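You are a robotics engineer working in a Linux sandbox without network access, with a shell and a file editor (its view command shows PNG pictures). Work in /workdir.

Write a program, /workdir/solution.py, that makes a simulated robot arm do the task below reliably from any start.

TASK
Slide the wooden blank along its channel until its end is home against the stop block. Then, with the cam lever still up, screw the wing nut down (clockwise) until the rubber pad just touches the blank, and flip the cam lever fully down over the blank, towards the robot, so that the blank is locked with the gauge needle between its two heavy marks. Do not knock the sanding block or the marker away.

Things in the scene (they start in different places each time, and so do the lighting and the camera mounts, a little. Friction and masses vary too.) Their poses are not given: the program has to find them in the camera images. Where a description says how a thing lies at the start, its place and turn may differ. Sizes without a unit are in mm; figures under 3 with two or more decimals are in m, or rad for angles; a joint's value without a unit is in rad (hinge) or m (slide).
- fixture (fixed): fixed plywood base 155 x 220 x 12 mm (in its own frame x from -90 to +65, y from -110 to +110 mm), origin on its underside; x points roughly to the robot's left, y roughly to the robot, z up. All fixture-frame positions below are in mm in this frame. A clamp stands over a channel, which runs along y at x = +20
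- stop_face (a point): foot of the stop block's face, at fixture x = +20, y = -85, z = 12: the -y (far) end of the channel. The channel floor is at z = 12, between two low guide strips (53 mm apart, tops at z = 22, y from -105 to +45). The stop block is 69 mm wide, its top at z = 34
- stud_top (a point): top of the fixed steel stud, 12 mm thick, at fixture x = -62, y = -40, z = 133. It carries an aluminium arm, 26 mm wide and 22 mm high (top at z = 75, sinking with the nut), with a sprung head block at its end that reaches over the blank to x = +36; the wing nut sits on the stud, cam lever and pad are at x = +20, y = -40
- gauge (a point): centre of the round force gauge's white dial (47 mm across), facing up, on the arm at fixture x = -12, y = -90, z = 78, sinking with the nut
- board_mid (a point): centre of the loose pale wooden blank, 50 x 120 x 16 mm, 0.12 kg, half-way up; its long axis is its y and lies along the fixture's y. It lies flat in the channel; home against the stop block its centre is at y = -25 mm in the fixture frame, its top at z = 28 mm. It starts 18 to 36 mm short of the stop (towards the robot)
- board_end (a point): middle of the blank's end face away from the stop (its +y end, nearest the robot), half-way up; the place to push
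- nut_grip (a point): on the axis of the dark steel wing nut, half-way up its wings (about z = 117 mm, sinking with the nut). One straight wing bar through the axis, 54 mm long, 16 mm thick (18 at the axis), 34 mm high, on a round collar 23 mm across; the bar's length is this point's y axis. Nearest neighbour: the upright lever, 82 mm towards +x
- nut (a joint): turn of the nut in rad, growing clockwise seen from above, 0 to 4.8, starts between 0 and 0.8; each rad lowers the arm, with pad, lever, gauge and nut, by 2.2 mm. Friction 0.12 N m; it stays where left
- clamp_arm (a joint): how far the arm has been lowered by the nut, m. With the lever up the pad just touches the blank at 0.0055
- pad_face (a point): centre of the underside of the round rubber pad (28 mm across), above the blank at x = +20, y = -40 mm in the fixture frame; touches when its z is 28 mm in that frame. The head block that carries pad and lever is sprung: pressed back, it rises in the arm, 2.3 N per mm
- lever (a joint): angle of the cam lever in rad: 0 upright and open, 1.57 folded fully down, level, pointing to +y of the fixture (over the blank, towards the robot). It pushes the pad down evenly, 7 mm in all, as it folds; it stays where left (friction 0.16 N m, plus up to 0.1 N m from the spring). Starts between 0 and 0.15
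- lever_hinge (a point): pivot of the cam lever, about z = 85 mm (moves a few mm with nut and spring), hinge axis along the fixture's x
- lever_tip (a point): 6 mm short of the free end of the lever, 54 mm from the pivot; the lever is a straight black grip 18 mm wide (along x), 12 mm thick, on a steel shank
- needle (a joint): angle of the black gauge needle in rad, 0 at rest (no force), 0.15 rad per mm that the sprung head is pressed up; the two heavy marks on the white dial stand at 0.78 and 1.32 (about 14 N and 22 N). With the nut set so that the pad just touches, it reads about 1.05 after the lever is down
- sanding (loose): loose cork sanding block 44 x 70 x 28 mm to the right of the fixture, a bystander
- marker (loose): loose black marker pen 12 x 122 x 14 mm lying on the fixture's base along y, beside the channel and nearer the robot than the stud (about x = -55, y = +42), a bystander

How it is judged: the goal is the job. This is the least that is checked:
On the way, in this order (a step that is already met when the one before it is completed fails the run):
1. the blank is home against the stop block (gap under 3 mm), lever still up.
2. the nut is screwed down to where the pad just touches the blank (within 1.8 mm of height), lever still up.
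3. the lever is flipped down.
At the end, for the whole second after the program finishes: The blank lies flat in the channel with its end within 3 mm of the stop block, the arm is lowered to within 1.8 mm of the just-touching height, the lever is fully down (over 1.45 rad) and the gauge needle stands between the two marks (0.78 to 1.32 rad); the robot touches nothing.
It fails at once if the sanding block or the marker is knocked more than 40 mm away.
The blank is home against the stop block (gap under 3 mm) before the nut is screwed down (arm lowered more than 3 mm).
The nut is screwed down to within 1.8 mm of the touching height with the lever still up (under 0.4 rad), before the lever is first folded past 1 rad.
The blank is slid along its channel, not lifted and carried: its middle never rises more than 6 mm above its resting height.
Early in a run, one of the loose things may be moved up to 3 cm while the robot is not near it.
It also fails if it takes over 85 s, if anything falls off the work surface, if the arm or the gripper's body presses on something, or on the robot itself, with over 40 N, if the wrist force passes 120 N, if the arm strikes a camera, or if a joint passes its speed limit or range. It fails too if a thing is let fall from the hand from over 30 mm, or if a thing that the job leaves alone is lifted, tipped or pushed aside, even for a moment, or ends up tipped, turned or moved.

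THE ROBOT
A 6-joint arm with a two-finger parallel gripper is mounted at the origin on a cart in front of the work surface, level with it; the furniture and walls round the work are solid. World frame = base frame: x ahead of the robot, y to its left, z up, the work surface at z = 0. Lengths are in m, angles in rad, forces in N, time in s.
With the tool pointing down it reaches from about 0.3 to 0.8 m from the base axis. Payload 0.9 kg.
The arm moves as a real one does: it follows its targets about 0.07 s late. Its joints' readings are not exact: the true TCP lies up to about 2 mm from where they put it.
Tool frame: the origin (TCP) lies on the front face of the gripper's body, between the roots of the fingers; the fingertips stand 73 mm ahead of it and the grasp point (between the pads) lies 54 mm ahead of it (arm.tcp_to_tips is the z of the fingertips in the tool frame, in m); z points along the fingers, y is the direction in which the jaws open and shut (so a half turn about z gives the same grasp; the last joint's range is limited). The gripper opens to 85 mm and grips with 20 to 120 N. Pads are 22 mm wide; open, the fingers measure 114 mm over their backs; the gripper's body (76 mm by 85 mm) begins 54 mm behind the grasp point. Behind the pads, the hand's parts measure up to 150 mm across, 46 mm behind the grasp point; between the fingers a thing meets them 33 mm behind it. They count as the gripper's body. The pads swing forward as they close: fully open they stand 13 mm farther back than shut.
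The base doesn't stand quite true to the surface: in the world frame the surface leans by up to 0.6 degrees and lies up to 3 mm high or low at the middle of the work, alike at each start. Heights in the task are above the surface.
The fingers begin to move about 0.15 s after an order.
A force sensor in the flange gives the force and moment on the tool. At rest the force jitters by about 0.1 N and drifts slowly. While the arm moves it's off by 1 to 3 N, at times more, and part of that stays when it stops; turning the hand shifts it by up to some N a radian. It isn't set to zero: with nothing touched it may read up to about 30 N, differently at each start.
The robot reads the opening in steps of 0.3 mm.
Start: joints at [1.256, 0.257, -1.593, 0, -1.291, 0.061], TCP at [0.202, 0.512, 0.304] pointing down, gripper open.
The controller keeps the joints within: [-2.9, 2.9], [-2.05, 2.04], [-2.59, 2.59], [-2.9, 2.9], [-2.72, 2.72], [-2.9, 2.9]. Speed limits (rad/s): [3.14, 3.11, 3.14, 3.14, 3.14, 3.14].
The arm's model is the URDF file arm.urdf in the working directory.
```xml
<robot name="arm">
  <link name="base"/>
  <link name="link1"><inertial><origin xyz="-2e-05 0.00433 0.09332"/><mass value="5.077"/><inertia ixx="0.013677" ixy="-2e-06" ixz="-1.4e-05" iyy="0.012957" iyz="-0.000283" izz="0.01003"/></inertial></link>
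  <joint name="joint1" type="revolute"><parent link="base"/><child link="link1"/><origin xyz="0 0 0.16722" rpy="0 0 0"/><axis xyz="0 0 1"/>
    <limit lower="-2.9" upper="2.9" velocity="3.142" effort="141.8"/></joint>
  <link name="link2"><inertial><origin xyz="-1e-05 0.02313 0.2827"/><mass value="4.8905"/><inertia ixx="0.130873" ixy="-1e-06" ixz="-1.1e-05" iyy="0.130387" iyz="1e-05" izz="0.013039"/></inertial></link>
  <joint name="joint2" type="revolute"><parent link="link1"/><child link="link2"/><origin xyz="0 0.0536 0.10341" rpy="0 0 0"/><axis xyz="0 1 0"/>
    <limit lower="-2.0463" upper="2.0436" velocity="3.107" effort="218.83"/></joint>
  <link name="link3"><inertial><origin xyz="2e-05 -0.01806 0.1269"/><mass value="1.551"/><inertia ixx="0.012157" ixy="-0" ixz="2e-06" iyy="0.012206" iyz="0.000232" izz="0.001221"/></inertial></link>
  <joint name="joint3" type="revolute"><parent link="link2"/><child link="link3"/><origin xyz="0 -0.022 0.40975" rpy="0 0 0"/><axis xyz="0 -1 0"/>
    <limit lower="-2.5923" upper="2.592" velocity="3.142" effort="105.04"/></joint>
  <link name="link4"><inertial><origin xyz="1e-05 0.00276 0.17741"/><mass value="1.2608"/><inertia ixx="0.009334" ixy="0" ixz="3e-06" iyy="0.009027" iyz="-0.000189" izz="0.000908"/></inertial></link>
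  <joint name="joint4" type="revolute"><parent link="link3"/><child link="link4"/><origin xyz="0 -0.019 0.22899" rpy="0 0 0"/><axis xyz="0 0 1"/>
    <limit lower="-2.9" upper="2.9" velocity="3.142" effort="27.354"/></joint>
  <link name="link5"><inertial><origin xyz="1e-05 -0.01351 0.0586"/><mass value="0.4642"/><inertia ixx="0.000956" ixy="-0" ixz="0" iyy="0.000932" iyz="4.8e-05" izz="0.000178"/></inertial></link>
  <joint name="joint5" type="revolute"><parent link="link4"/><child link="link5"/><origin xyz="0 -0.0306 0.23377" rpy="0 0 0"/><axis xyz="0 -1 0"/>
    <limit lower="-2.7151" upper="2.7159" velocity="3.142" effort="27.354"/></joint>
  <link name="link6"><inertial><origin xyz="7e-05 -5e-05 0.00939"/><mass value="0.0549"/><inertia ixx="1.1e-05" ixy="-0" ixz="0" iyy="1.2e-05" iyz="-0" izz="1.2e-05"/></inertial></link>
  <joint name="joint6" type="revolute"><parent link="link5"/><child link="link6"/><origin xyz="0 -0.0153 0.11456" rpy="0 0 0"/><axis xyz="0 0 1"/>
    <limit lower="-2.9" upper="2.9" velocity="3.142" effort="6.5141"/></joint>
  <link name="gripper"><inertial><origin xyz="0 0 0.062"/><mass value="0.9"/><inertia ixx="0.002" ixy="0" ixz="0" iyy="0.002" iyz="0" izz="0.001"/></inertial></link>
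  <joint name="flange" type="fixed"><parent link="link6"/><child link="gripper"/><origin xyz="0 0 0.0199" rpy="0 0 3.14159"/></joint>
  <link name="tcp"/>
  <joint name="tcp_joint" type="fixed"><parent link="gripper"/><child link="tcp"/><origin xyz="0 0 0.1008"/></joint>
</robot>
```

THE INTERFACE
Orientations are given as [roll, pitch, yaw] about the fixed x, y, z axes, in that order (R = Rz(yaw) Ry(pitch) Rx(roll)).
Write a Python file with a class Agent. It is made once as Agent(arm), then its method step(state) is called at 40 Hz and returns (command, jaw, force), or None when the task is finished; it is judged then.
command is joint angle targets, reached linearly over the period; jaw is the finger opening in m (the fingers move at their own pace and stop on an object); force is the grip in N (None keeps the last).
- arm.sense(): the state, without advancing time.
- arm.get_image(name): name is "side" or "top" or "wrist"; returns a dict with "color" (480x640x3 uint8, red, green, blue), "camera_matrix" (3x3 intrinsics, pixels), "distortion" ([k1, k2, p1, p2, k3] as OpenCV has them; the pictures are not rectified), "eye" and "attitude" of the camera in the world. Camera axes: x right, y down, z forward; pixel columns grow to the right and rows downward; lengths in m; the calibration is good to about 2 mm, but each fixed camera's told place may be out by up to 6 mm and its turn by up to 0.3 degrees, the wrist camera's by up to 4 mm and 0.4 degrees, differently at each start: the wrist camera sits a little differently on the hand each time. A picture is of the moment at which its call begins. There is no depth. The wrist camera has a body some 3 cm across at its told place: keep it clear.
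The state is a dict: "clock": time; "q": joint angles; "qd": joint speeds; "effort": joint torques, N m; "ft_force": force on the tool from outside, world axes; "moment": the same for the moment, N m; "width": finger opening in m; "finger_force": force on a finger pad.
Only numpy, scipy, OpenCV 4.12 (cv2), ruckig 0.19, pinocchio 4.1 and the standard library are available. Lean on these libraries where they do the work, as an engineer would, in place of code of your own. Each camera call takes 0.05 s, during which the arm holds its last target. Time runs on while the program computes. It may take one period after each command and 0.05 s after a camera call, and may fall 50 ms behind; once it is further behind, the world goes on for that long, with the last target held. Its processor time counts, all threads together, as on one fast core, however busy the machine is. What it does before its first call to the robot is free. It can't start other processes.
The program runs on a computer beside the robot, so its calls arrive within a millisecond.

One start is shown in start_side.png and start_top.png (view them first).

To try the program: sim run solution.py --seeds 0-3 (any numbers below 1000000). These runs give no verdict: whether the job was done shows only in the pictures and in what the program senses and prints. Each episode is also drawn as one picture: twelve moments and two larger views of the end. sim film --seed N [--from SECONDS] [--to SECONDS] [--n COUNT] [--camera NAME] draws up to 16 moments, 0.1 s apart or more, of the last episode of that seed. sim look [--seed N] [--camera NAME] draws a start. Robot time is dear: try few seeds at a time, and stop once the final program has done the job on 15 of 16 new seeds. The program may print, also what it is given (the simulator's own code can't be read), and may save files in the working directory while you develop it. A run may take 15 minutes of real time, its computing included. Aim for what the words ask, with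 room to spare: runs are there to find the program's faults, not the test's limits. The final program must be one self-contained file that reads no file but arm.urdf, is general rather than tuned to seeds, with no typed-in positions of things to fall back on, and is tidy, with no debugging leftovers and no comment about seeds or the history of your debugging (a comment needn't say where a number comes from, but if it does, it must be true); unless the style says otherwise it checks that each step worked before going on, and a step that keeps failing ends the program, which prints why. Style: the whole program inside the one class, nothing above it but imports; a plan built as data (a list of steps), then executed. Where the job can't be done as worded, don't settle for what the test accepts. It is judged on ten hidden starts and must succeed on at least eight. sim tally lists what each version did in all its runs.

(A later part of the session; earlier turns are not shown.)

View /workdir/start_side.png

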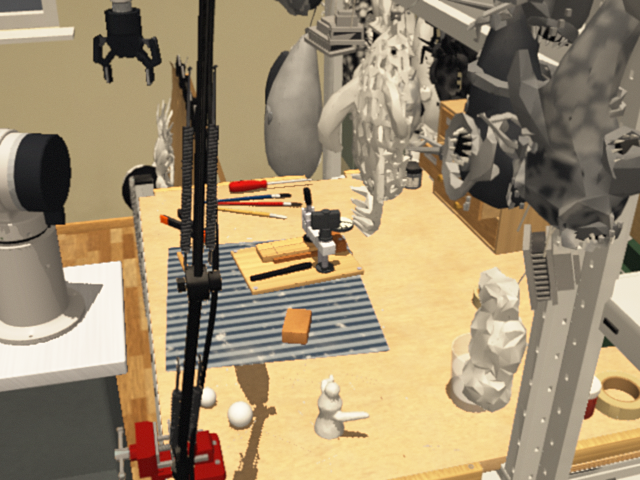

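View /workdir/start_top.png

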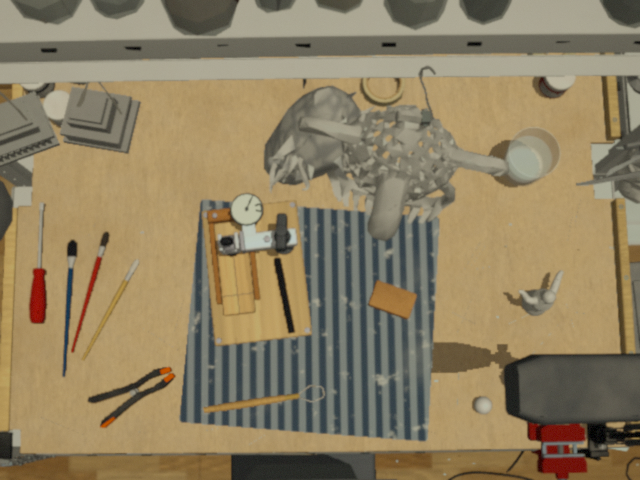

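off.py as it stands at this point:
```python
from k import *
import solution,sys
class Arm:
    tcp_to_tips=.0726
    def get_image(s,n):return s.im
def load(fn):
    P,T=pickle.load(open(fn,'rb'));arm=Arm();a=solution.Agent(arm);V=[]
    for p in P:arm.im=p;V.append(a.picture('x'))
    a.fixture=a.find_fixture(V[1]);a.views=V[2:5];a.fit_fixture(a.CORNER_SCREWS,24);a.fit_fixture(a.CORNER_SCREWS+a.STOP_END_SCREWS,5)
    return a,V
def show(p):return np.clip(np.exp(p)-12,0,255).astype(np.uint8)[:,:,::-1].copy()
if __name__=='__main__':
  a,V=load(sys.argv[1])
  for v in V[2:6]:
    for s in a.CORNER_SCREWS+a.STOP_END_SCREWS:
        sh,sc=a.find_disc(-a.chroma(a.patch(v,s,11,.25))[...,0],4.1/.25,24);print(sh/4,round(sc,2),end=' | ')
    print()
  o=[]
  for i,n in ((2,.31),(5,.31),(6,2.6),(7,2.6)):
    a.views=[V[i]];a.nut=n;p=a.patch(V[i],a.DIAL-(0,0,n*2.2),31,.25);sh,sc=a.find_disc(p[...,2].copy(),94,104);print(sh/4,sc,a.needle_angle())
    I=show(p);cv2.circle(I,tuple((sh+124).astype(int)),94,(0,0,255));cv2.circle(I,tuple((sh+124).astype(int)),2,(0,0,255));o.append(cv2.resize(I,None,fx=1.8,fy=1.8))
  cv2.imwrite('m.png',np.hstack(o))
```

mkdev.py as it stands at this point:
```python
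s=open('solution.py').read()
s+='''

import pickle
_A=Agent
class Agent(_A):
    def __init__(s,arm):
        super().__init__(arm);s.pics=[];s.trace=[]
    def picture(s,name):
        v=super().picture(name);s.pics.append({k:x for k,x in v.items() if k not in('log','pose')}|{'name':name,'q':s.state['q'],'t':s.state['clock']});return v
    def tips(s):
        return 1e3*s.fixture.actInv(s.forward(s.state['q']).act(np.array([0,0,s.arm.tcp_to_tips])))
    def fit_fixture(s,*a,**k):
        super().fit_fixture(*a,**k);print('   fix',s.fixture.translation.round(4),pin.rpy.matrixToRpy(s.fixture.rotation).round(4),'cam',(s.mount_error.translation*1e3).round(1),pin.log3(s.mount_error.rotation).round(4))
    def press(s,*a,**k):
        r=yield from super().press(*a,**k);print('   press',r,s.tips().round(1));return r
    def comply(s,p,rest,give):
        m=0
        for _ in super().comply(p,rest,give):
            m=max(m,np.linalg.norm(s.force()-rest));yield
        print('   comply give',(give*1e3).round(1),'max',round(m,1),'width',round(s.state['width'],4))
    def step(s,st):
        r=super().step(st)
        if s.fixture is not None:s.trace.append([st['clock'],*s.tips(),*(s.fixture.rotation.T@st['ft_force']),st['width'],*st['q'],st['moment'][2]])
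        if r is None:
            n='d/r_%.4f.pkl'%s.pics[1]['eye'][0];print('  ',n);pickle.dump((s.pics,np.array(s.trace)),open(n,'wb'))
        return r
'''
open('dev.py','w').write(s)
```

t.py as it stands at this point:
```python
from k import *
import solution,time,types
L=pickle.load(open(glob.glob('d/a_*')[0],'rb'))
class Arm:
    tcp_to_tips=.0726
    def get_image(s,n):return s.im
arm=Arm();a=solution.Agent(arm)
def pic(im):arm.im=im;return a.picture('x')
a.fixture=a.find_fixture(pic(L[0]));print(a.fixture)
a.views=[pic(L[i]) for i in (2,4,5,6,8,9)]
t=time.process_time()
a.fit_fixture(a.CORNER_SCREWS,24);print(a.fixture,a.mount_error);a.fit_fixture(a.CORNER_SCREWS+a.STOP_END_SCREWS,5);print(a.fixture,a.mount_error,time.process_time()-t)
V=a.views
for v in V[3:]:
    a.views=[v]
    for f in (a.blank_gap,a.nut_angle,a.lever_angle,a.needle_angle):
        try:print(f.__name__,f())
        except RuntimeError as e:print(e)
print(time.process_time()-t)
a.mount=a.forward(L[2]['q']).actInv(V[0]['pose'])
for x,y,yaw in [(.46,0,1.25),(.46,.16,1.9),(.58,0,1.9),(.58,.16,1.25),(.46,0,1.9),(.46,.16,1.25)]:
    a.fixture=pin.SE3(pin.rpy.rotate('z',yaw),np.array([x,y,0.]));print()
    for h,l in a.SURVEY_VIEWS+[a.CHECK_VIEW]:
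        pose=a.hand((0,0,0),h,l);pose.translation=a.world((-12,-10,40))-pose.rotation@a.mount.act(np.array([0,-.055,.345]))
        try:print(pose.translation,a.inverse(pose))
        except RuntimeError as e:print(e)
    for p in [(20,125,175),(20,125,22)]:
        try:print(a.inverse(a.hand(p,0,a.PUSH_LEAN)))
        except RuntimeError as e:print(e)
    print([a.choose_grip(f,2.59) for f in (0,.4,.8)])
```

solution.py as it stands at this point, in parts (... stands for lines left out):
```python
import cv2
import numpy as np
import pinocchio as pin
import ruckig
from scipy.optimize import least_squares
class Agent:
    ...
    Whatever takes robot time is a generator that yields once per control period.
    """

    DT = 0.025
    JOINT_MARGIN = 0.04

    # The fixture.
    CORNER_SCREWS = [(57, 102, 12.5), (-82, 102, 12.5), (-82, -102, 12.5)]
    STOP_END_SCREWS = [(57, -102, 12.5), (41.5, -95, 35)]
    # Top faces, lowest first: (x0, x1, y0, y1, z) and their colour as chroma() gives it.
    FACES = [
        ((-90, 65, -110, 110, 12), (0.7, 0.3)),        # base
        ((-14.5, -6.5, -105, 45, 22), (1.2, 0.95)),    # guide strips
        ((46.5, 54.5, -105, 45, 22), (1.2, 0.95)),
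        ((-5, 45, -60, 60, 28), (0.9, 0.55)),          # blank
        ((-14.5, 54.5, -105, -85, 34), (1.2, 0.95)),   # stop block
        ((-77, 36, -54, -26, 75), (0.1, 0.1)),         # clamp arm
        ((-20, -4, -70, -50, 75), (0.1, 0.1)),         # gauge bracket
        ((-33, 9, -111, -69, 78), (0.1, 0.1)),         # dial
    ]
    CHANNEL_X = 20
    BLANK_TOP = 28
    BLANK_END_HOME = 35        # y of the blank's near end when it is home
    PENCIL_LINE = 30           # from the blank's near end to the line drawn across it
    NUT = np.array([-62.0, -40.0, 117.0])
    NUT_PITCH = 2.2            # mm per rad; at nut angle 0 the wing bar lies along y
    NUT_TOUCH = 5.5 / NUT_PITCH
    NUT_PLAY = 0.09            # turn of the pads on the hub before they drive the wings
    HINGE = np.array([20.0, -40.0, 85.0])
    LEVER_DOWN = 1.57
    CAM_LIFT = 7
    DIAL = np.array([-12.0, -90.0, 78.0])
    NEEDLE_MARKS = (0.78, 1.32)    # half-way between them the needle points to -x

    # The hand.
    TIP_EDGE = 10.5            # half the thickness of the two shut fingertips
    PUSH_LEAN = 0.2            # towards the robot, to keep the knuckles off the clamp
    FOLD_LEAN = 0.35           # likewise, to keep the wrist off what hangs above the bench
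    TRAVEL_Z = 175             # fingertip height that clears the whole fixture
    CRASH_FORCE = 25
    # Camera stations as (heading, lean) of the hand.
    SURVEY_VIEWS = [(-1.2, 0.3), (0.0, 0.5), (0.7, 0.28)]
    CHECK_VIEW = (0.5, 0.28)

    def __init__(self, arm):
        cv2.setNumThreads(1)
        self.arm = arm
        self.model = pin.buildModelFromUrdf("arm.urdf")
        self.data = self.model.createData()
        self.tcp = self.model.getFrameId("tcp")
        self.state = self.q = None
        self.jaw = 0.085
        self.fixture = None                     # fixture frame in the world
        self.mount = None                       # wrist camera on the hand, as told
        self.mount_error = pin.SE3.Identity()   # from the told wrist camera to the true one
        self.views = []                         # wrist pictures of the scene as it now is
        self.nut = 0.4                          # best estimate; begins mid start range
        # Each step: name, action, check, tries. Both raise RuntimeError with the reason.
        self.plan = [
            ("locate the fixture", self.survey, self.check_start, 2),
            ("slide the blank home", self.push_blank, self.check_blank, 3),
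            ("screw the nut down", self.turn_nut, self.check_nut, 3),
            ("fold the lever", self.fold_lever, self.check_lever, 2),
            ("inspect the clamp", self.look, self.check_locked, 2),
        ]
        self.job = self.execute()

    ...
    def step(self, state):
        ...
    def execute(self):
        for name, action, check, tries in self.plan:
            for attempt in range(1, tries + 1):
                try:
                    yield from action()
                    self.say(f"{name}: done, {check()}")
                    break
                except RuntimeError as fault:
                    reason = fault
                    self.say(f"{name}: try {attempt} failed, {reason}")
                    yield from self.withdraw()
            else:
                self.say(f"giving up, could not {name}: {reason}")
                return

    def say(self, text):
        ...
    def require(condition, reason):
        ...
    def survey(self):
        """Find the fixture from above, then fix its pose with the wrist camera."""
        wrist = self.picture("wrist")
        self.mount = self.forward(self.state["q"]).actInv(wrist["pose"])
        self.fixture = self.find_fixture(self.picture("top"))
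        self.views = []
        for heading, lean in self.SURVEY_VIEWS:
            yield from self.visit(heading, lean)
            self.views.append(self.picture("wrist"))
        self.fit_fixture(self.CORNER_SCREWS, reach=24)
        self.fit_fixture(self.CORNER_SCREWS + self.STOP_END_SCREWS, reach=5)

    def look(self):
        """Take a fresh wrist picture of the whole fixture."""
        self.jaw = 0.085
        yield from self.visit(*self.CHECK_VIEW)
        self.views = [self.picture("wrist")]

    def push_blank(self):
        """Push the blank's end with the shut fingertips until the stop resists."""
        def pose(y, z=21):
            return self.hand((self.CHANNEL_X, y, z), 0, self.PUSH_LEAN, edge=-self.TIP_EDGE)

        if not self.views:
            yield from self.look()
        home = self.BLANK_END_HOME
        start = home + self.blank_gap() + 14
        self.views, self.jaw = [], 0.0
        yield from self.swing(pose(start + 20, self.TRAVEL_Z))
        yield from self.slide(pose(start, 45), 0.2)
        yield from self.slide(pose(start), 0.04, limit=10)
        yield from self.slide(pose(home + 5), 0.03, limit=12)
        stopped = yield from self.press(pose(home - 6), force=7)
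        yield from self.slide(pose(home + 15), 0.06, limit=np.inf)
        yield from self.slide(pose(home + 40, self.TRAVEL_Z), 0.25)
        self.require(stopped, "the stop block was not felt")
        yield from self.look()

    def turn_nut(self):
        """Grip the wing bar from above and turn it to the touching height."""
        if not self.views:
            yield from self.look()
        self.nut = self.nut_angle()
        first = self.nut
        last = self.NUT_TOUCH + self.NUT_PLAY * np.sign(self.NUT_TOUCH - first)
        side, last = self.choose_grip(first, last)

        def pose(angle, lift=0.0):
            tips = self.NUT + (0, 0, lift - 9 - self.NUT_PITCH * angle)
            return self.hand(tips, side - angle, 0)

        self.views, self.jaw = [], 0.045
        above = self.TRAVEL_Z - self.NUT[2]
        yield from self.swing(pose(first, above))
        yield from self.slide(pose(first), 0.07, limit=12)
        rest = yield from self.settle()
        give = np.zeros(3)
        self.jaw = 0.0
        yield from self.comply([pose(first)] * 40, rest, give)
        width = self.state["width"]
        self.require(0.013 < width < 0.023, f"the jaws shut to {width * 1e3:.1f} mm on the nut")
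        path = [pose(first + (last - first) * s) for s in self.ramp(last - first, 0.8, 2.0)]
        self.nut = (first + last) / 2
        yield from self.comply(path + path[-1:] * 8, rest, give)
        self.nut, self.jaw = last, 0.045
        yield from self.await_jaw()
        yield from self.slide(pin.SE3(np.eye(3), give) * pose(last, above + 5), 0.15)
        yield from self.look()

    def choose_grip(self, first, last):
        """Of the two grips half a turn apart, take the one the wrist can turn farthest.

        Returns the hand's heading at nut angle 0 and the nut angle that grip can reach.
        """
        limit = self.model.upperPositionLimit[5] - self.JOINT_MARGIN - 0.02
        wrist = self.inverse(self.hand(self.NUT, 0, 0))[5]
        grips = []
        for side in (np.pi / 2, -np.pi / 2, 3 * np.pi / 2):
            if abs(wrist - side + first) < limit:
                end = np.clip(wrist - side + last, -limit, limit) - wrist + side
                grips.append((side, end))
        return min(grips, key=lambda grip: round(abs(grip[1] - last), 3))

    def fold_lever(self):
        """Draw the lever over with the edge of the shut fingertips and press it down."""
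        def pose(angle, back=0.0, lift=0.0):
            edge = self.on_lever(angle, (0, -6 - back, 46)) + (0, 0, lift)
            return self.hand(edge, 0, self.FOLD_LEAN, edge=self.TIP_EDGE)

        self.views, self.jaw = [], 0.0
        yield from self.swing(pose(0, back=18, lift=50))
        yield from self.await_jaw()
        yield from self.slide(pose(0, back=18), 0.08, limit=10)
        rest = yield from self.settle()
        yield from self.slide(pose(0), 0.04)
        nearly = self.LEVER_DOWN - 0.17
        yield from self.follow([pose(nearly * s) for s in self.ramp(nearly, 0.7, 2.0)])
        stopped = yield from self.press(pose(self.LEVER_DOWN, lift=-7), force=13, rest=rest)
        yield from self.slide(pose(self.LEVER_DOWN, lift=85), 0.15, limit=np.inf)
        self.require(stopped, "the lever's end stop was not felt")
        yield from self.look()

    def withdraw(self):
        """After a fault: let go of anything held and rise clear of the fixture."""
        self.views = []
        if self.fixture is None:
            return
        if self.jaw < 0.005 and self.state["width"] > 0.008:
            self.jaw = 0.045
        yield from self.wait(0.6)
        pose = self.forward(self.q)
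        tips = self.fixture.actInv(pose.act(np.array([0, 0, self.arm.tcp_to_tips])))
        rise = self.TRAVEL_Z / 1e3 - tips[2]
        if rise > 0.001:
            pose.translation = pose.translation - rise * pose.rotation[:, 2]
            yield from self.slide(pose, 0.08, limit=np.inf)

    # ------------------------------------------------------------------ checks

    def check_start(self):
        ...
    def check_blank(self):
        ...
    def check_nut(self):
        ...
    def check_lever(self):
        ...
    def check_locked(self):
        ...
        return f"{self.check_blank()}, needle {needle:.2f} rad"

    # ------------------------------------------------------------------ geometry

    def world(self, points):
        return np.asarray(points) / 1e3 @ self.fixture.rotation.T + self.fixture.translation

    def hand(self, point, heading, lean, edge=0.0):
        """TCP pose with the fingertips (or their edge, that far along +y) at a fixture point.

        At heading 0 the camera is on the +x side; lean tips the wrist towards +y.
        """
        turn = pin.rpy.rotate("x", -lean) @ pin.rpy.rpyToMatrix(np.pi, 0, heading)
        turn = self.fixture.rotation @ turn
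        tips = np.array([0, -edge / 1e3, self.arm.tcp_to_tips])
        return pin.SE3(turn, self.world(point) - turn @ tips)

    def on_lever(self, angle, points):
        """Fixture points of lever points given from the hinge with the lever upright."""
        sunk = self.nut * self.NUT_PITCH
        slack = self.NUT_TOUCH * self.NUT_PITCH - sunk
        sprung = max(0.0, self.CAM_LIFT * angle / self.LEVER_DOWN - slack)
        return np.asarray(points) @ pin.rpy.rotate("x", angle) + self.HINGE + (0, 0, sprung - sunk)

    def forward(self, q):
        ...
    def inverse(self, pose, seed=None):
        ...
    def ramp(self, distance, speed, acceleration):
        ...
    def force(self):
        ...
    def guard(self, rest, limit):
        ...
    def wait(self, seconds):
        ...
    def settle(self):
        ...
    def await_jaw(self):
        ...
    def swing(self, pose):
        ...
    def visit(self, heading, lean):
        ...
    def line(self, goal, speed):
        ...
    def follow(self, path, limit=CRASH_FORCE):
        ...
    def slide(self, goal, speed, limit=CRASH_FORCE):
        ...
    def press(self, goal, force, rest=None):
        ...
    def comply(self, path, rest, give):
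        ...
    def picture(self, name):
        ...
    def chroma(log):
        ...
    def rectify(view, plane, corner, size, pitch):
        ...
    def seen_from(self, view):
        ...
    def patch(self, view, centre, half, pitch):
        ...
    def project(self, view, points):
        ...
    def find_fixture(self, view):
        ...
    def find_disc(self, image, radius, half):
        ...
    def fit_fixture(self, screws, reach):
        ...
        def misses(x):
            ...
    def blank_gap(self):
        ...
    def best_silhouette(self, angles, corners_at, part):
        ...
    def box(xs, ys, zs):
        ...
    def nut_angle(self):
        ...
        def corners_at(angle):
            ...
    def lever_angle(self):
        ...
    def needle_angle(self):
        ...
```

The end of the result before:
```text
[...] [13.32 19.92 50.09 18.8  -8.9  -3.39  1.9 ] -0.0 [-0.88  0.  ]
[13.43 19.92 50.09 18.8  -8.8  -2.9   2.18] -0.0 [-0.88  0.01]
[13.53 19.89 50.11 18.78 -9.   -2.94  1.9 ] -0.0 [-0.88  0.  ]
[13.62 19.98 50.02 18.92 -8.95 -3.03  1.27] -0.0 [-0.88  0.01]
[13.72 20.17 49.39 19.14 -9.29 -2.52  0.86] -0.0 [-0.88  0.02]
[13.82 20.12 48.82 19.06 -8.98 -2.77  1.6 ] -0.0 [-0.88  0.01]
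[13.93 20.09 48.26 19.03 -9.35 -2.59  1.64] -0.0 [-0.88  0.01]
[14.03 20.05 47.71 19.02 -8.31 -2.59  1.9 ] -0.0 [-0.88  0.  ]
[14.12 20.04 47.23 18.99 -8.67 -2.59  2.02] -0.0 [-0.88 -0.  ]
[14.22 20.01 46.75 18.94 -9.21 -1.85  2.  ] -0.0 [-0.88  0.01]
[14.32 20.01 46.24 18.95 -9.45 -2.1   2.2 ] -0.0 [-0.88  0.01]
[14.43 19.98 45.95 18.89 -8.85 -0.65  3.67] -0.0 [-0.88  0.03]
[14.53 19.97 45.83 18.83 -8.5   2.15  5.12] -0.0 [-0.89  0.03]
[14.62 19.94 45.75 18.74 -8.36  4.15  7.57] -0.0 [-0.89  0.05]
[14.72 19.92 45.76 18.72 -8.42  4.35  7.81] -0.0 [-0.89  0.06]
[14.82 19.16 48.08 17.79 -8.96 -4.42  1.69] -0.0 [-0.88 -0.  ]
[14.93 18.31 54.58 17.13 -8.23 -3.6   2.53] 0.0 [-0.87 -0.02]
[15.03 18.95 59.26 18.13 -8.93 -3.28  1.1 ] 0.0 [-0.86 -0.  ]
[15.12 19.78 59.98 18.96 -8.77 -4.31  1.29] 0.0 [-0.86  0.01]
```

```bash
cd /workdir; cat > cal.py <<'E'
from off import *
from scipy.optimize import least_squares
D=[]
for f,nut in zip(sorted(glob.glob('d/r_*')),(.73,.52,.31,.22)):
    a,V=load(f);S=[]
    for v in V[2:6]:
        for k,s in enumerate(a.CORNER_SCREWS+a.STOP_END_SCREWS):
            sh,sc=a.find_disc(-a.chroma(a.patch(v,s,11,.125))[...,0],4.1/.125,48)
            if sc>.82:S.append((v,k,a.project(v,[np.add(s,(*sh/8,0))])[0]))
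        c=a.DIAL-(0,0,nut*2.2);sh,sc=a.find_disc(a.patch(v,c,31,.25)[...,2].copy(),94,104)
        if sc>.5:S.append((v,5,a.project(v,[c+(*sh/4,0)])[0]))
    D.append((a,S,np.r_[a.fixture.translation,pin.rpy.matrixToRpy(a.fixture.rotation),np.zeros(6)],nut))
sp=np.array([1,1,.002,.005,.005,1]+[.0025]*3+[.004]*3)
def res(x):
    d=x[0];r=[]
    for i,(a,S,g,nut) in enumerate(D):
        P=[(65-d,110-d,12.5),(-90+d,110-d,12.5),(-90+d,-110+d,12.5),None,(x[1],x[2],x[3]),a.DIAL-(0,0,nut*2.2)]
        y=x[4+12*i:16+12*i];a.fixture=pin.SE3(pin.rpy.rpyToMatrix(y[3:6]),y[:3]);a.mount_error=pin.SE3(pin.exp3(y[9:]),y[6:9])
        r+=[(a.project(v,[P[k]])[0]-p)/.4 for v,k,p in S];g=g.copy();g[2:5]=0;r.append((y-g)/sp)
    return np.hstack(r)
r=least_squares(res,np.hstack([[8,41.5,-95,35]]+[d[2] for d in D]),x_scale='jac',loss='soft_l1');print(r.x[:4],r.fun.std());print(r.x[4:].reshape(-1,12))
E
python3 cal.py
```

```text
[  6.6586  42.2908 -95.0352  35.0832] 0.5262323611799244
[[ 0.4817  0.1238  0.0008  0.0007 -0.0015  1.7469  0.0004 -0.0001 -0.0017  0.0023 -0.0016 -0.0009]
 [ 0.5467  0.0019  0.0006  0.005  -0.0007  1.5028 -0.0019 -0.0001 -0.0004  0.0016  0.0009  0.0003]
 [ 0.5383  0.0623  0.0001  0.0015 -0.0024  1.3305 -0.0014 -0.0017 -0.0033  0.001  -0.0015 -0.0012]
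 [ 0.5566  0.1162  0.      0.0026  0.0004  1.4165  0.0001  0.0005 -0.0011  0.0039  0.0002 -0.0001]]
```

```bash
cd /workdir; python3 - <<'E'
s=open('solution.py').read()
def rep(a,b):
    global s
    assert a in s,a
    s=s.replace(a,b)
rep("[(57, 102, 12.5), (-82, 102, 12.5), (-82, -102, 12.5)]","[(58, 103, 12.5), (-83, 103, 12.5), (-83, -103, 12.5)]")
rep("STOP_END_SCREWS = [(57, -102, 12.5), (41.5, -95, 35)]","STOP_SCREW = (42, -95, 35)")
rep("self.CORNER_SCREWS + self.STOP_END_SCREWS","self.CORNER_SCREWS + [self.STOP_SCREW]")
rep("""    TIP_EDGE = 10.5            # half the thickness of the two shut fingertips
    PUSH_LEAN = 0.2            # towards the robot, to keep the knuckles off the clamp
""","""    TIP_EDGE = 11              # from the middle of the shut fingertips to their edges
    PUSH_LEAN = 0.25           # towards the robot, to keep the camera off the lever
""")
rep('''        """Push the blank's end with the shut fingertips until the stop resists."""
        def pose(y, z=21):
            return self.hand((self.CHANNEL_X, y, z), 0, self.PUSH_LEAN, edge=-self.TIP_EDGE)
''','''        """Push the blank's end with the shut fingertips until the stop resists.

        The flat sides of the pads push: the fingers' sloping backs would ride up on the blank.
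        """
        def pose(y, z=22.5):
            return self.hand((self.CHANNEL_X, y, z), -np.pi / 2, self.PUSH_LEAN, -self.TIP_EDGE)
''')
rep("pose(home + 15), 0.06","pose(home + 12, 25), 0.04")
rep("pose(start + 20, self.TRAVEL_Z)","pose(start + 10, self.TRAVEL_Z)")
rep("""        turn = pin.rpy.rotate("x", -lean) @ pin.rpy.rpyToMatrix(np.pi, 0, heading)
        turn = self.fixture.rotation @ turn
        tips = np.array([0, -edge / 1e3, self.arm.tcp_to_tips])
        return pin.SE3(turn, self.world(point) - turn @ tips)
""","""        leaning = self.fixture.rotation @ pin.rpy.rotate("x", -lean)
        tcp = self.world(point) + leaning @ (0, -edge / 1e3, self.arm.tcp_to_tips)
        return pin.SE3(leaning @ pin.rpy.rpyToMatrix(np.pi, 0, heading), tcp)
""")
rep("[(-1.2, 0.3), (0.0, 0.5), (0.7, 0.28)]","[(0.7, 0.28), (0.0, 0.5), (-1.2, 0.3)]")
open('solution.py','w').write(s)
E
sed -i 's/a.STOP_END_SCREWS/[a.STOP_SCREW]/g' off.py t.py; sed -i 's/a.hand(p,0,a.PUSH_LEAN)/a.hand(p,-np.pi\/2,a.PUSH_LEAN)/; s/125,/112,/g' t.py; python3 t.py | tail -48 | grep -A1 -B1 reach
python3 mkdev.py; cp dev.py dev2.py; cat >> dev2.py <<'E'
    def check_locked(s):
        r=super().check_locked();s.plan.append(('probe',s.probe,lambda:'',1));return r
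    def probe(s):
        s.jaw=0;p=lambda z:s.hand((20,80,z),-np.pi/2,0)
        yield from s.swing(p(175));yield from s.slide(p(17),.15);yield from s.press(p(6),4);yield from s.slide(p(60),.1)
E
rm d/r_*; sim run dev2.py --seeds 6; sim run dev2.py --seeds 13
```

```text
seed 6: ran (43.46 s, 2.78 s of it while the program computed)
  peaks (forces smoothed over 0.04 s; joint_speed as a share of its limit): {'wrist_N': 14.48, 'joint_speed': 0.61}
  printed:
       fix [0.5466 0.0019 0.0007] [3.1000e-03 5.0000e-04 1.5014e+00] cam [-1.7 -0.4  0.4] [0.0013 0.0001 0.0003]
       fix [0.5465 0.002  0.001 ] [3.5000e-03 7.0000e-04 1.5025e+00] cam [-1.6 -0.4  0.2] [0.001  0.     0.0004]
    [  7.3 s] locate the fixture: done, gap 29.8 mm, nut 0.52 rad, lever 0.04 rad
       press True [20.  45.4 19.6]
    [ 17.2 s] slide the blank home: done, gap 0.5 mm
       comply give [-0.2 -0.2  0.4] max 14.3 width 0.0172
       comply give [-0.  -0.7 -0.7] max 13.9 width 0.0172
    [ 26.8 s] screw the nut down: done, nut 2.59 rad, lever 0.02 rad
       press True [20.  -2.6 94.3]
    [ 36.5 s] fold the lever: done, lever 1.56 rad
    [ 36.9 s] inspect the clamp: done, gap 0.5 mm, needle 1.05 rad
       press True [20.1 80.  12.3]
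    [ 42.2 s] probe: done, 
       d/r_0.3143.pkl
seed 6 drawn, picture: /workdir/pics/film_11_6.png
1 run
seed 13: ran (43.67 s, 3.47 s of it while the program computed)
  peaks (forces smoothed over 0.04 s; joint_speed as a share of its limit): {'wrist_N': 14.29, 'joint_speed': 0.61}
  printed:
       fix [5.278e-01 1.527e-01 2.000e-04] [1.600e-03 4.000e-04 1.432e+00] cam [-3.   0.4  0.9] [ 0.0002 -0.0017 -0.0002]
       fix [0.5276 0.1528 0.0008] [2.3000e-03 6.0000e-04 1.4329e+00] cam [-3.1  0.5  0.7] [-0.0003 -0.0016 -0.0001]
    [  7.7 s] locate the fixture: done, gap 35.5 mm, nut 0.25 rad, lever 0.12 rad
       press True [19.9 45.9 19.7]
    [ 17.5 s] slide the blank home: done, gap 0.2 mm
       comply give [-0.  -0.6  0.4] max 21.5 width 0.0172
       comply give [-0.  -1.7 -0.7] max 13.6 width 0.0172
    [ 27.3 s] screw the nut down: done, nut 2.56 rad, lever 0.14 rad
       press True [20.2 -3.3 95.1]
    [ 37.0 s] fold the lever: done, lever 1.54 rad
    [ 37.4 s] inspect the clamp: done, gap 0.2 mm, needle 1.00 rad
       press True [20.2 80.  13.3]
    [ 42.4 s] probe: done, 
       d/r_0.3302.pkl
seed 13 drawn, picture: /workdir/pics/film_12_13.png
1 run
```

```bash
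cd /workdir; cat core.txt > p3.py; cat >> p3.py <<'E'
    tag='e'
    def run(s):
        s.snap('top');s.jaw=0
        for y in (.09,.105,.12):
          for z in (.18,.24):
            yield from s.go([.54,y,z],165,t=2.2 if (y,z)==(.09,.18) else .8)
            T=s.fk(s.q)
            for i in range(60):
                T.translation=T.translation+[.0015,0,0];s.q=s.ik(T,s.q);yield
                lag=(T.translation-s.fk(s.st['q']).translation)
                if i%15==14:print(T.translation.round(3),(lag*1e3).round(1),s.st['effort'][:3].round(1))
E
sim run p3.py --seeds 6
for s in $(seq 16 75); do sim look --seed $s --camera top; done > looks.txt; head -2 looks.txt
```

```text
seed 6: stopped at 3.18 s: the arm or the gripper's body pressed on something with over 40 N (arm wrist1 on hung_rail_c1) (3.18 s)
  peaks (forces smoothed over 0.04 s; joint_speed as a share of its limit): {'wrist_N': 1.08, 'joint_speed': 0.7}
  printed:
    [ 0.23  0.37 -1.74  0.   -1.03 -2.65]
    [0.562 0.09  0.18 ] [ 3.9 -0.   0.9] [ -5.1 -13.3  16.2]
seed 6 drawn, picture: /workdir/pics/film_13_6.png
1 run
picture: /workdir/pics/look_17.png
picture: /workdir/pics/look_18.png
```

```bash
cd /workdir; cat > scan.py <<'E'
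from off import *
import multiprocessing as mp
L=pickle.load(open(glob.glob('d/b_*')[0],'rb'));arm=Arm();a=solution.Agent(arm)
ref=L[0]['color']
def one(x):
    seed,fn=x;c=cv2.imread(fn)[:,:,::-1].copy();src=[];dst=[]
    for u,v,h in ((75,290,45),(548,290,30),(385,92,18)):
        S=cv2.matchTemplate(c[...,2],ref[v-h:v+h,u-h:u+h,2].copy(),cv2.TM_CCOEFF_NORMED);M=np.zeros(S.shape,np.uint8);M[max(0,v-h-45):v-h+45,max(0,u-h-45):u-h+45]=1
        p=cv2.minMaxLoc(S,M)[3];src.append(np.add(p,h));dst.append((u,v))
    A=cv2.estimateAffinePartial2D(np.float32(src),np.float32(dst),method=cv2.LMEDS)[0]
    arm.im=dict(L[0]);arm.im['color']=cv2.warpAffine(c,A,(640,480));a.fixture=a.find_fixture(a.picture(''))
    return np.r_[seed,a.fixture.translation[:2]-[.005,0],pin.rpy.matrixToRpy(a.fixture.rotation)[2],a.world(a.NUT)[:2]-[.005,0]]
J=[(6,'pics/look_7.png'),(7,'pics/look_8.png'),(13,'pics/look_14.png')]+[(16+i,l.split()[1]) for i,l in enumerate(open('looks.txt'))]
R=np.array(mp.Pool(4).map(one,J));print(R[:3]);print(R.min(0),R.max(0));print(R[(R[:,4]>.555)&(R[:,5]>.055)]);print(R[R[:,1].argsort()[:4]]);print(R[R[:,2].argsort()[:4]])
E
python3 scan.py
```

```text
[[ 6.      0.547   0.003   1.5184  0.5837 -0.061 ]
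 [ 7.      0.559   0.117   1.4137  0.5888  0.0495]
 [13.      0.526   0.159   1.4661  0.5593  0.0932]]
[ 6.      0.325  -0.054   1.1519  0.3548 -0.1138] [75.      0.571   0.159   1.885   0.62    0.0932]
[[13.      0.526   0.159   1.4661  0.5593  0.0932]
 [49.      0.517   0.114   1.6755  0.5633  0.0565]]
[[27.      0.325   0.144   1.4137  0.3548  0.0765]
 [51.      0.328   0.117   1.6232  0.3712  0.0572]
 [20.      0.445   0.132   1.5708  0.485   0.07  ]
 [32.      0.451   0.039   1.4137  0.4808 -0.0285]]
[[46.      0.517  -0.054   1.6232  0.5602 -0.1138]
 [25.      0.517  -0.048   1.4661  0.5503 -0.1138]
 [65.      0.493  -0.036   1.5184  0.5297 -0.1   ]
 [43.      0.538  -0.03    1.7802  0.59   -0.0823]]
```

```bash
cd /workdir; for s in $(seq 76 215); do sim look --seed $s --camera top; done >> looks.txt; python3 scan.py; python3 -c "
import cv2,numpy as np
L=[l.split()[1] for l in open('looks.txt')]
cv2.imwrite('m.png',np.vstack([np.hstack([cv2.imread(L[s-16]) for s in p]) for p in ((27,51),(20,46))]))"
```

View /workdir/m.png

```text
[[ 6.      0.547   0.003   1.5184  0.5837 -0.061 ]
 [ 7.      0.559   0.117   1.4137  0.5888  0.0495]
 [13.      0.526   0.159   1.4661  0.5593  0.0932]]
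[ 6.      0.304  -0.081   1.1519  0.3503 -0.145 ] [215.       0.586    0.159    1.885    0.626    0.0932]
[[ 13.       0.526    0.159    1.4661   0.5593   0.0932]
 [ 49.       0.517    0.114    1.6755   0.5633   0.0565]
 [101.       0.511    0.135    1.6755   0.5573   0.0775]
 [105.       0.529    0.126    1.5708   0.569    0.064 ]
 [109.       0.526    0.132    1.4661   0.5593   0.0662]
 [110.       0.544    0.12     1.5708   0.584    0.058 ]
 [132.       0.526    0.108    1.885    0.5832   0.0614]
 [147.       0.553    0.123    1.6232   0.5962   0.0632]
 [158.       0.565    0.123    1.6755   0.6113   0.0655]
 [188.       0.541    0.12     1.6755   0.5873   0.0625]
 [197.       0.562    0.135    1.6232   0.6052   0.0752]
 [210.       0.565    0.129    1.6232   0.6082   0.0692]]
[[ 94.       0.304    0.102    1.6755   0.3503   0.0445]
 [130.       0.319    0.15     1.6755   0.3653   0.0925]
 [ 27.       0.325    0.144    1.4137   0.3548   0.0765]
 [ 51.       0.328    0.117    1.6232   0.3712   0.0572]]
[[117.       0.49    -0.081    1.5184   0.5267  -0.145 ]
 [ 46.       0.517   -0.054    1.6232   0.5602  -0.1138]
 [ 25.       0.517   -0.048    1.4661   0.5503  -0.1138]
 [ 90.       0.517   -0.039    1.6755   0.5633  -0.0965]]
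```

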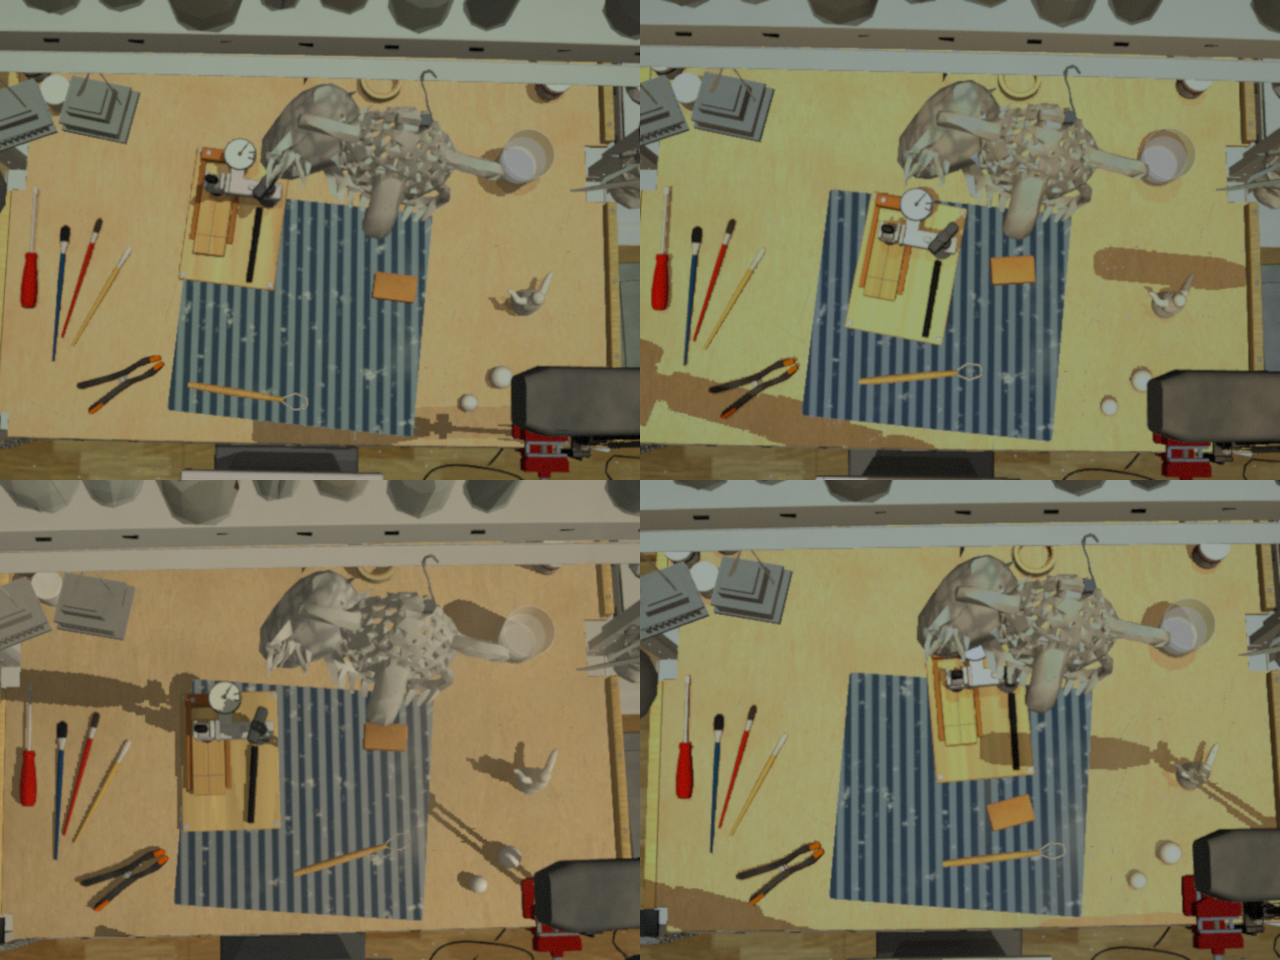

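```bash
cd /workdir; python3 - <<'E'
s=open('solution.py').read()
def rep(a,b):
    global s
    assert s.count(a)==1,a
    s=s.replace(a,b)
def between(a,b,new):
    global s
    i=s.index(a);j=s.index(b,i);s=s[:i]+new+s[j:]
between("    # The hand.","    def __init__",'''    # The hand.
    TIP_EDGE = 11              # from the middle of the shut fingertips to their edges
    TCP_TO_WRIST = 0.235
    TRAVEL_Z = 175             # fingertip height that clears the whole fixture
    CRASH_FORCE = 25
    # Things hang over the far left of the bench: the wrist stays short of this x or this y.
    HEADROOM_CORNER = np.array([0.555, 0.05])
    # Camera stations as (heading, lean) of the hand; each fault moves on to the next check view.
    SURVEY_VIEWS = [(0.7, 0.28), (0.0, 0.5), (-1.2, 0.3)]
    CHECK_VIEWS = [(0.5, 0.28), (0.0, 0.5), (-0.6, 0.45)]

''')
rep("        self.nut = 0.4 ","        self.faults = 0\n        self.nut = 0.4 ")
rep("                    reason = fault\n","                    reason = fault\n                    self.faults += 1\n")
rep("self.visit(*self.CHECK_VIEW)","self.visit(*self.CHECK_VIEWS[self.faults % len(self.CHECK_VIEWS)])")
between('        def pose(y, z=22.5)','    def fold_lever','''        home = self.BLANK_END_HOME

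        def pose(y, z=22.5):
            # The hand leans back as it nears the clamp, to keep the camera off the lever.
            lean = np.interp(y - home, (15, 60), (0.25, 0.08))
            return self.hand((self.CHANNEL_X, y, z), -np.pi / 2, lean, edge=-self.TIP_EDGE)

        if not self.views:
            yield from self.look()
        start = home + self.blank_gap() + 14
        run = home + 5 - start
        self.views, self.jaw = [], 0.0
        yield from self.swing(pose(start + 10, self.TRAVEL_Z))
        yield from self.slide(pose(start, 45), 0.2)
        yield from self.slide(pose(start), 0.04, limit=10)
        yield from self.follow([pose(start + run * s) for s in self.ramp(run, 25, 300)], limit=12)
        stopped = yield from self.press(pose(home - 6), force=7)
        yield from self.slide(pose(home + 12, 25), 0.04, limit=np.inf)
        yield from self.slide(pose(home + 40, self.TRAVEL_Z), 0.25)
        self.require(stopped, "the stop block was not felt")
        yield from self.look()

    def turn_nut(self):
        """Turn the wing nut to the touching height, taking a new grip if one is not enough."""
        if not self.views:
            yield from self.look()
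        self.nut = self.nut_angle()
        for _ in range(2):
            to_go = self.NUT_TOUCH - self.nut
            if abs(to_go) > 0.15:
                yield from self.twist(self.NUT_TOUCH + self.NUT_PLAY * np.sign(to_go))
        yield from self.look()

    def twist(self, goal):
        """Grip the wing bar, turn it towards the goal as far as that grip allows, and let go."""
        first = self.nut
        side, tilt, last = self.choose_grip(first, goal)

        def way_in(angle):
            """A stand-off pose with the wrist in the clear, and a pose just above the nut."""
            stand_off = self.nut_grip(angle, side, tilt, lift=70)
            overshoot = max(0.0, self.wrist(stand_off)[0] - self.HEADROOM_CORNER[0] + 0.015)
            stand_off.translation = stand_off.translation - (overshoot, 0, 0)
            return stand_off, self.nut_grip(angle, side, tilt, lift=42)

        self.views, self.jaw = [], 0.045
        stand_off, above = way_in(first)
        grip = self.nut_grip(first, side, tilt)
        yield from self.swing(stand_off)
        yield from self.slide(above, 0.15)
        yield from self.slide(grip, 0.06, limit=12)
        rest = yield from self.settle()
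        give = np.zeros(3)
        self.jaw = 0.0
        yield from self.comply([grip] * 36, rest, give)
        width = self.state["width"]
        self.require(0.013 < width < 0.023, f"the jaws shut to {width * 1e3:.1f} mm on the nut")
        path = [self.nut_grip(first + (last - first) * s, side, tilt)
                for s in self.ramp(last - first, 0.8, 2.0)]
        self.nut = (first + last) / 2
        yield from self.comply(path + path[-1:] * 8, rest, give)
        self.nut, self.jaw = last - self.NUT_PLAY * np.sign(last - first), 0.045
        yield from self.await_jaw()
        for pose in reversed(way_in(last)):
            yield from self.slide(pose, 0.15)

    def choose_grip(self, first, goal):
        """The side and tilt that turn the nut farthest, and the nut angle they reach.

        The most upright grip wins among those that reach the goal.
        """
        angles, grips = np.linspace(first, goal, 30), []
        for tilt in (0, 0.08, -0.08, 0.16, -0.16, 0.24, -0.24, 0.32, -0.32):
            for side in (np.pi / 2, -np.pi / 2):
                count = self.count_reachable([self.nut_grip(a, side, tilt) for a in angles])
                if count == len(angles):
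                    return side, tilt, goal
                grips.append((count, side, tilt))
        count, side, tilt = max(grips, key=lambda grip: grip[0])
        self.require(count > 1, "there is no room to grip the nut")
        return side, tilt, angles[count - 1]

    def count_reachable(self, path):
        """How many of a path's poses come before a joint's limit or a lack of headroom."""
        q = None
        for count, pose in enumerate(path):
            try:
                q = self.inverse(pose, q)
            except RuntimeError:
                return count
            if abs(q[5]) > 2.8 or np.all(self.wrist(pose)[:2] > self.HEADROOM_CORNER):
                return count
        return len(path)

''')
rep('''        """Draw the lever over with the edge of the shut fingertips and press it down."""
''','''        """Draw the lever over with the edge of the shut fingertips and press it down.

        The hand leans towards the robot, which keeps the wrist short of what hangs above.
        """
''')
rep("self.hand(edge, 0, self.FOLD_LEAN, edge=self.TIP_EDGE)","self.hand(edge, 0, 0.42, edge=self.TIP_EDGE)")
between("    def hand(self","    def on_lever",'''    def hand(self, point, heading, lean, edge=0.0, tilt=0.0):
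        """TCP pose with the fingertips (or their edge, that far along +y) at a fixture point.

        At heading 0 the camera is on the +x side. Lean tips the wrist towards +y;
        tilt tips it towards the camera, about the line in which the jaws shut.
        """
        leaning = self.fixture.rotation @ pin.rpy.rotate("x", -lean)
        turn = leaning @ pin.rpy.rpyToMatrix(np.pi, tilt, heading)
        tips = self.world(point) - leaning[:, 1] * edge / 1e3
        return pin.SE3(turn, tips - turn[:, 2] * self.arm.tcp_to_tips)

    def wrist(self, pose):
        return pose.translation - pose.rotation[:, 2] * self.TCP_TO_WRIST

    def nut_grip(self, angle, side, tilt, lift=0.0):
        """TCP pose across the wing bar at a nut angle; side is the heading at angle 0."""
        tips = self.NUT + (0, 0, lift - 9 - self.NUT_PITCH * angle)
        return self.hand(tips, side - angle, 0, tilt=tilt)

''')
open('solution.py','w').write(s)
E
cat > t2.py <<'E'
from off import *
import time
a=solution.Agent(Arm());worst=0;from collections import Counter;C=Counter()
a.mount=pin.SE3(np.array([[0,-.9525,-.3046],[1,0,0],[0,-.3046,.9525]]),np.array([.0783,-.0132,-.0691]))
rng=np.random.default_rng(0)
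for i in range(400):
    x,y,yaw=rng.uniform([.44,-.09,1.15],[.59,.16,1.95]);a.fixture=pin.SE3(pin.rpy.rotate('z',yaw),np.array([x,y,0.]));n=rng.uniform(0,.8);G=[];t=time.time()
    try:
        for k in range(2):
            if abs(2.5-n)>.15:
                s,tl,l=a.choose_grip(n,2.59);G.append(tl)
                for an in (n,l):
                    p=a.nut_grip(an,s,tl,70);p.translation=p.translation-(max(0,a.wrist(p)[0]-.54),0,0);a.inverse(p)
                n=l-.09
        C[tuple(G),abs(n-2.5)<.15]+=1
    except RuntimeError as e:print('nut',e,x,y,yaw,G)
    worst=max(worst,time.time()-t)
    for h,l in a.SURVEY_VIEWS+a.CHECK_VIEWS:
        pose=a.hand((0,0,0),h,l);pose.translation=a.world((-12,-10,40))-pose.rotation@a.mount.act(np.array([0,-.04,.345]))
        try:a.inverse(pose)
        except RuntimeError as e:C['view',h,l]+=1;print(h,l,np.round([x,y,yaw],3))
    for yy in (35,50,85,115):
        try:a.inverse(a.hand((20,yy,22),-np.pi/2,np.interp(yy-35,(15,60),(.25,.08)),-11))
        except RuntimeError as e:C['push',yy]+=1
print(C,worst)
E
python3 t2.py | tail -40
```

```text
0.7 0.28 [ 0.519 -0.068  1.936]
0.7 0.28 [ 0.488 -0.051  1.943]
0.7 0.28 [ 0.493 -0.087  1.894]
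0.7 0.28 [ 0.496 -0.078  1.921]
0.7 0.28 [ 0.462 -0.066  1.927]
0.7 0.28 [ 0.528 -0.051  1.947]
0.7 0.28 [ 0.488 -0.077  1.947]
Counter({((0,), True): 360, ((0.32, 0.24), True): 8, ('view', 0.7, 0.28): 7, ((0.08,), True): 7, ((0.16,), True): 4, ((0.24,), True): 3, ((0.32, 0.16), True): 3, ((-0.08,), True): 3, ((-0.32, 0.16), True): 2, ((-0.24,), True): 2, ((-0.16,), True): 2, ((0.32, 0.32), True): 2, ((-0.24, 0.16), True): 1, ((-0.08, 0.24), True): 1, ((-0.32, 0.24), True): 1, ((-0.32, 0.32), True): 1}) 0.025607824325561523
```

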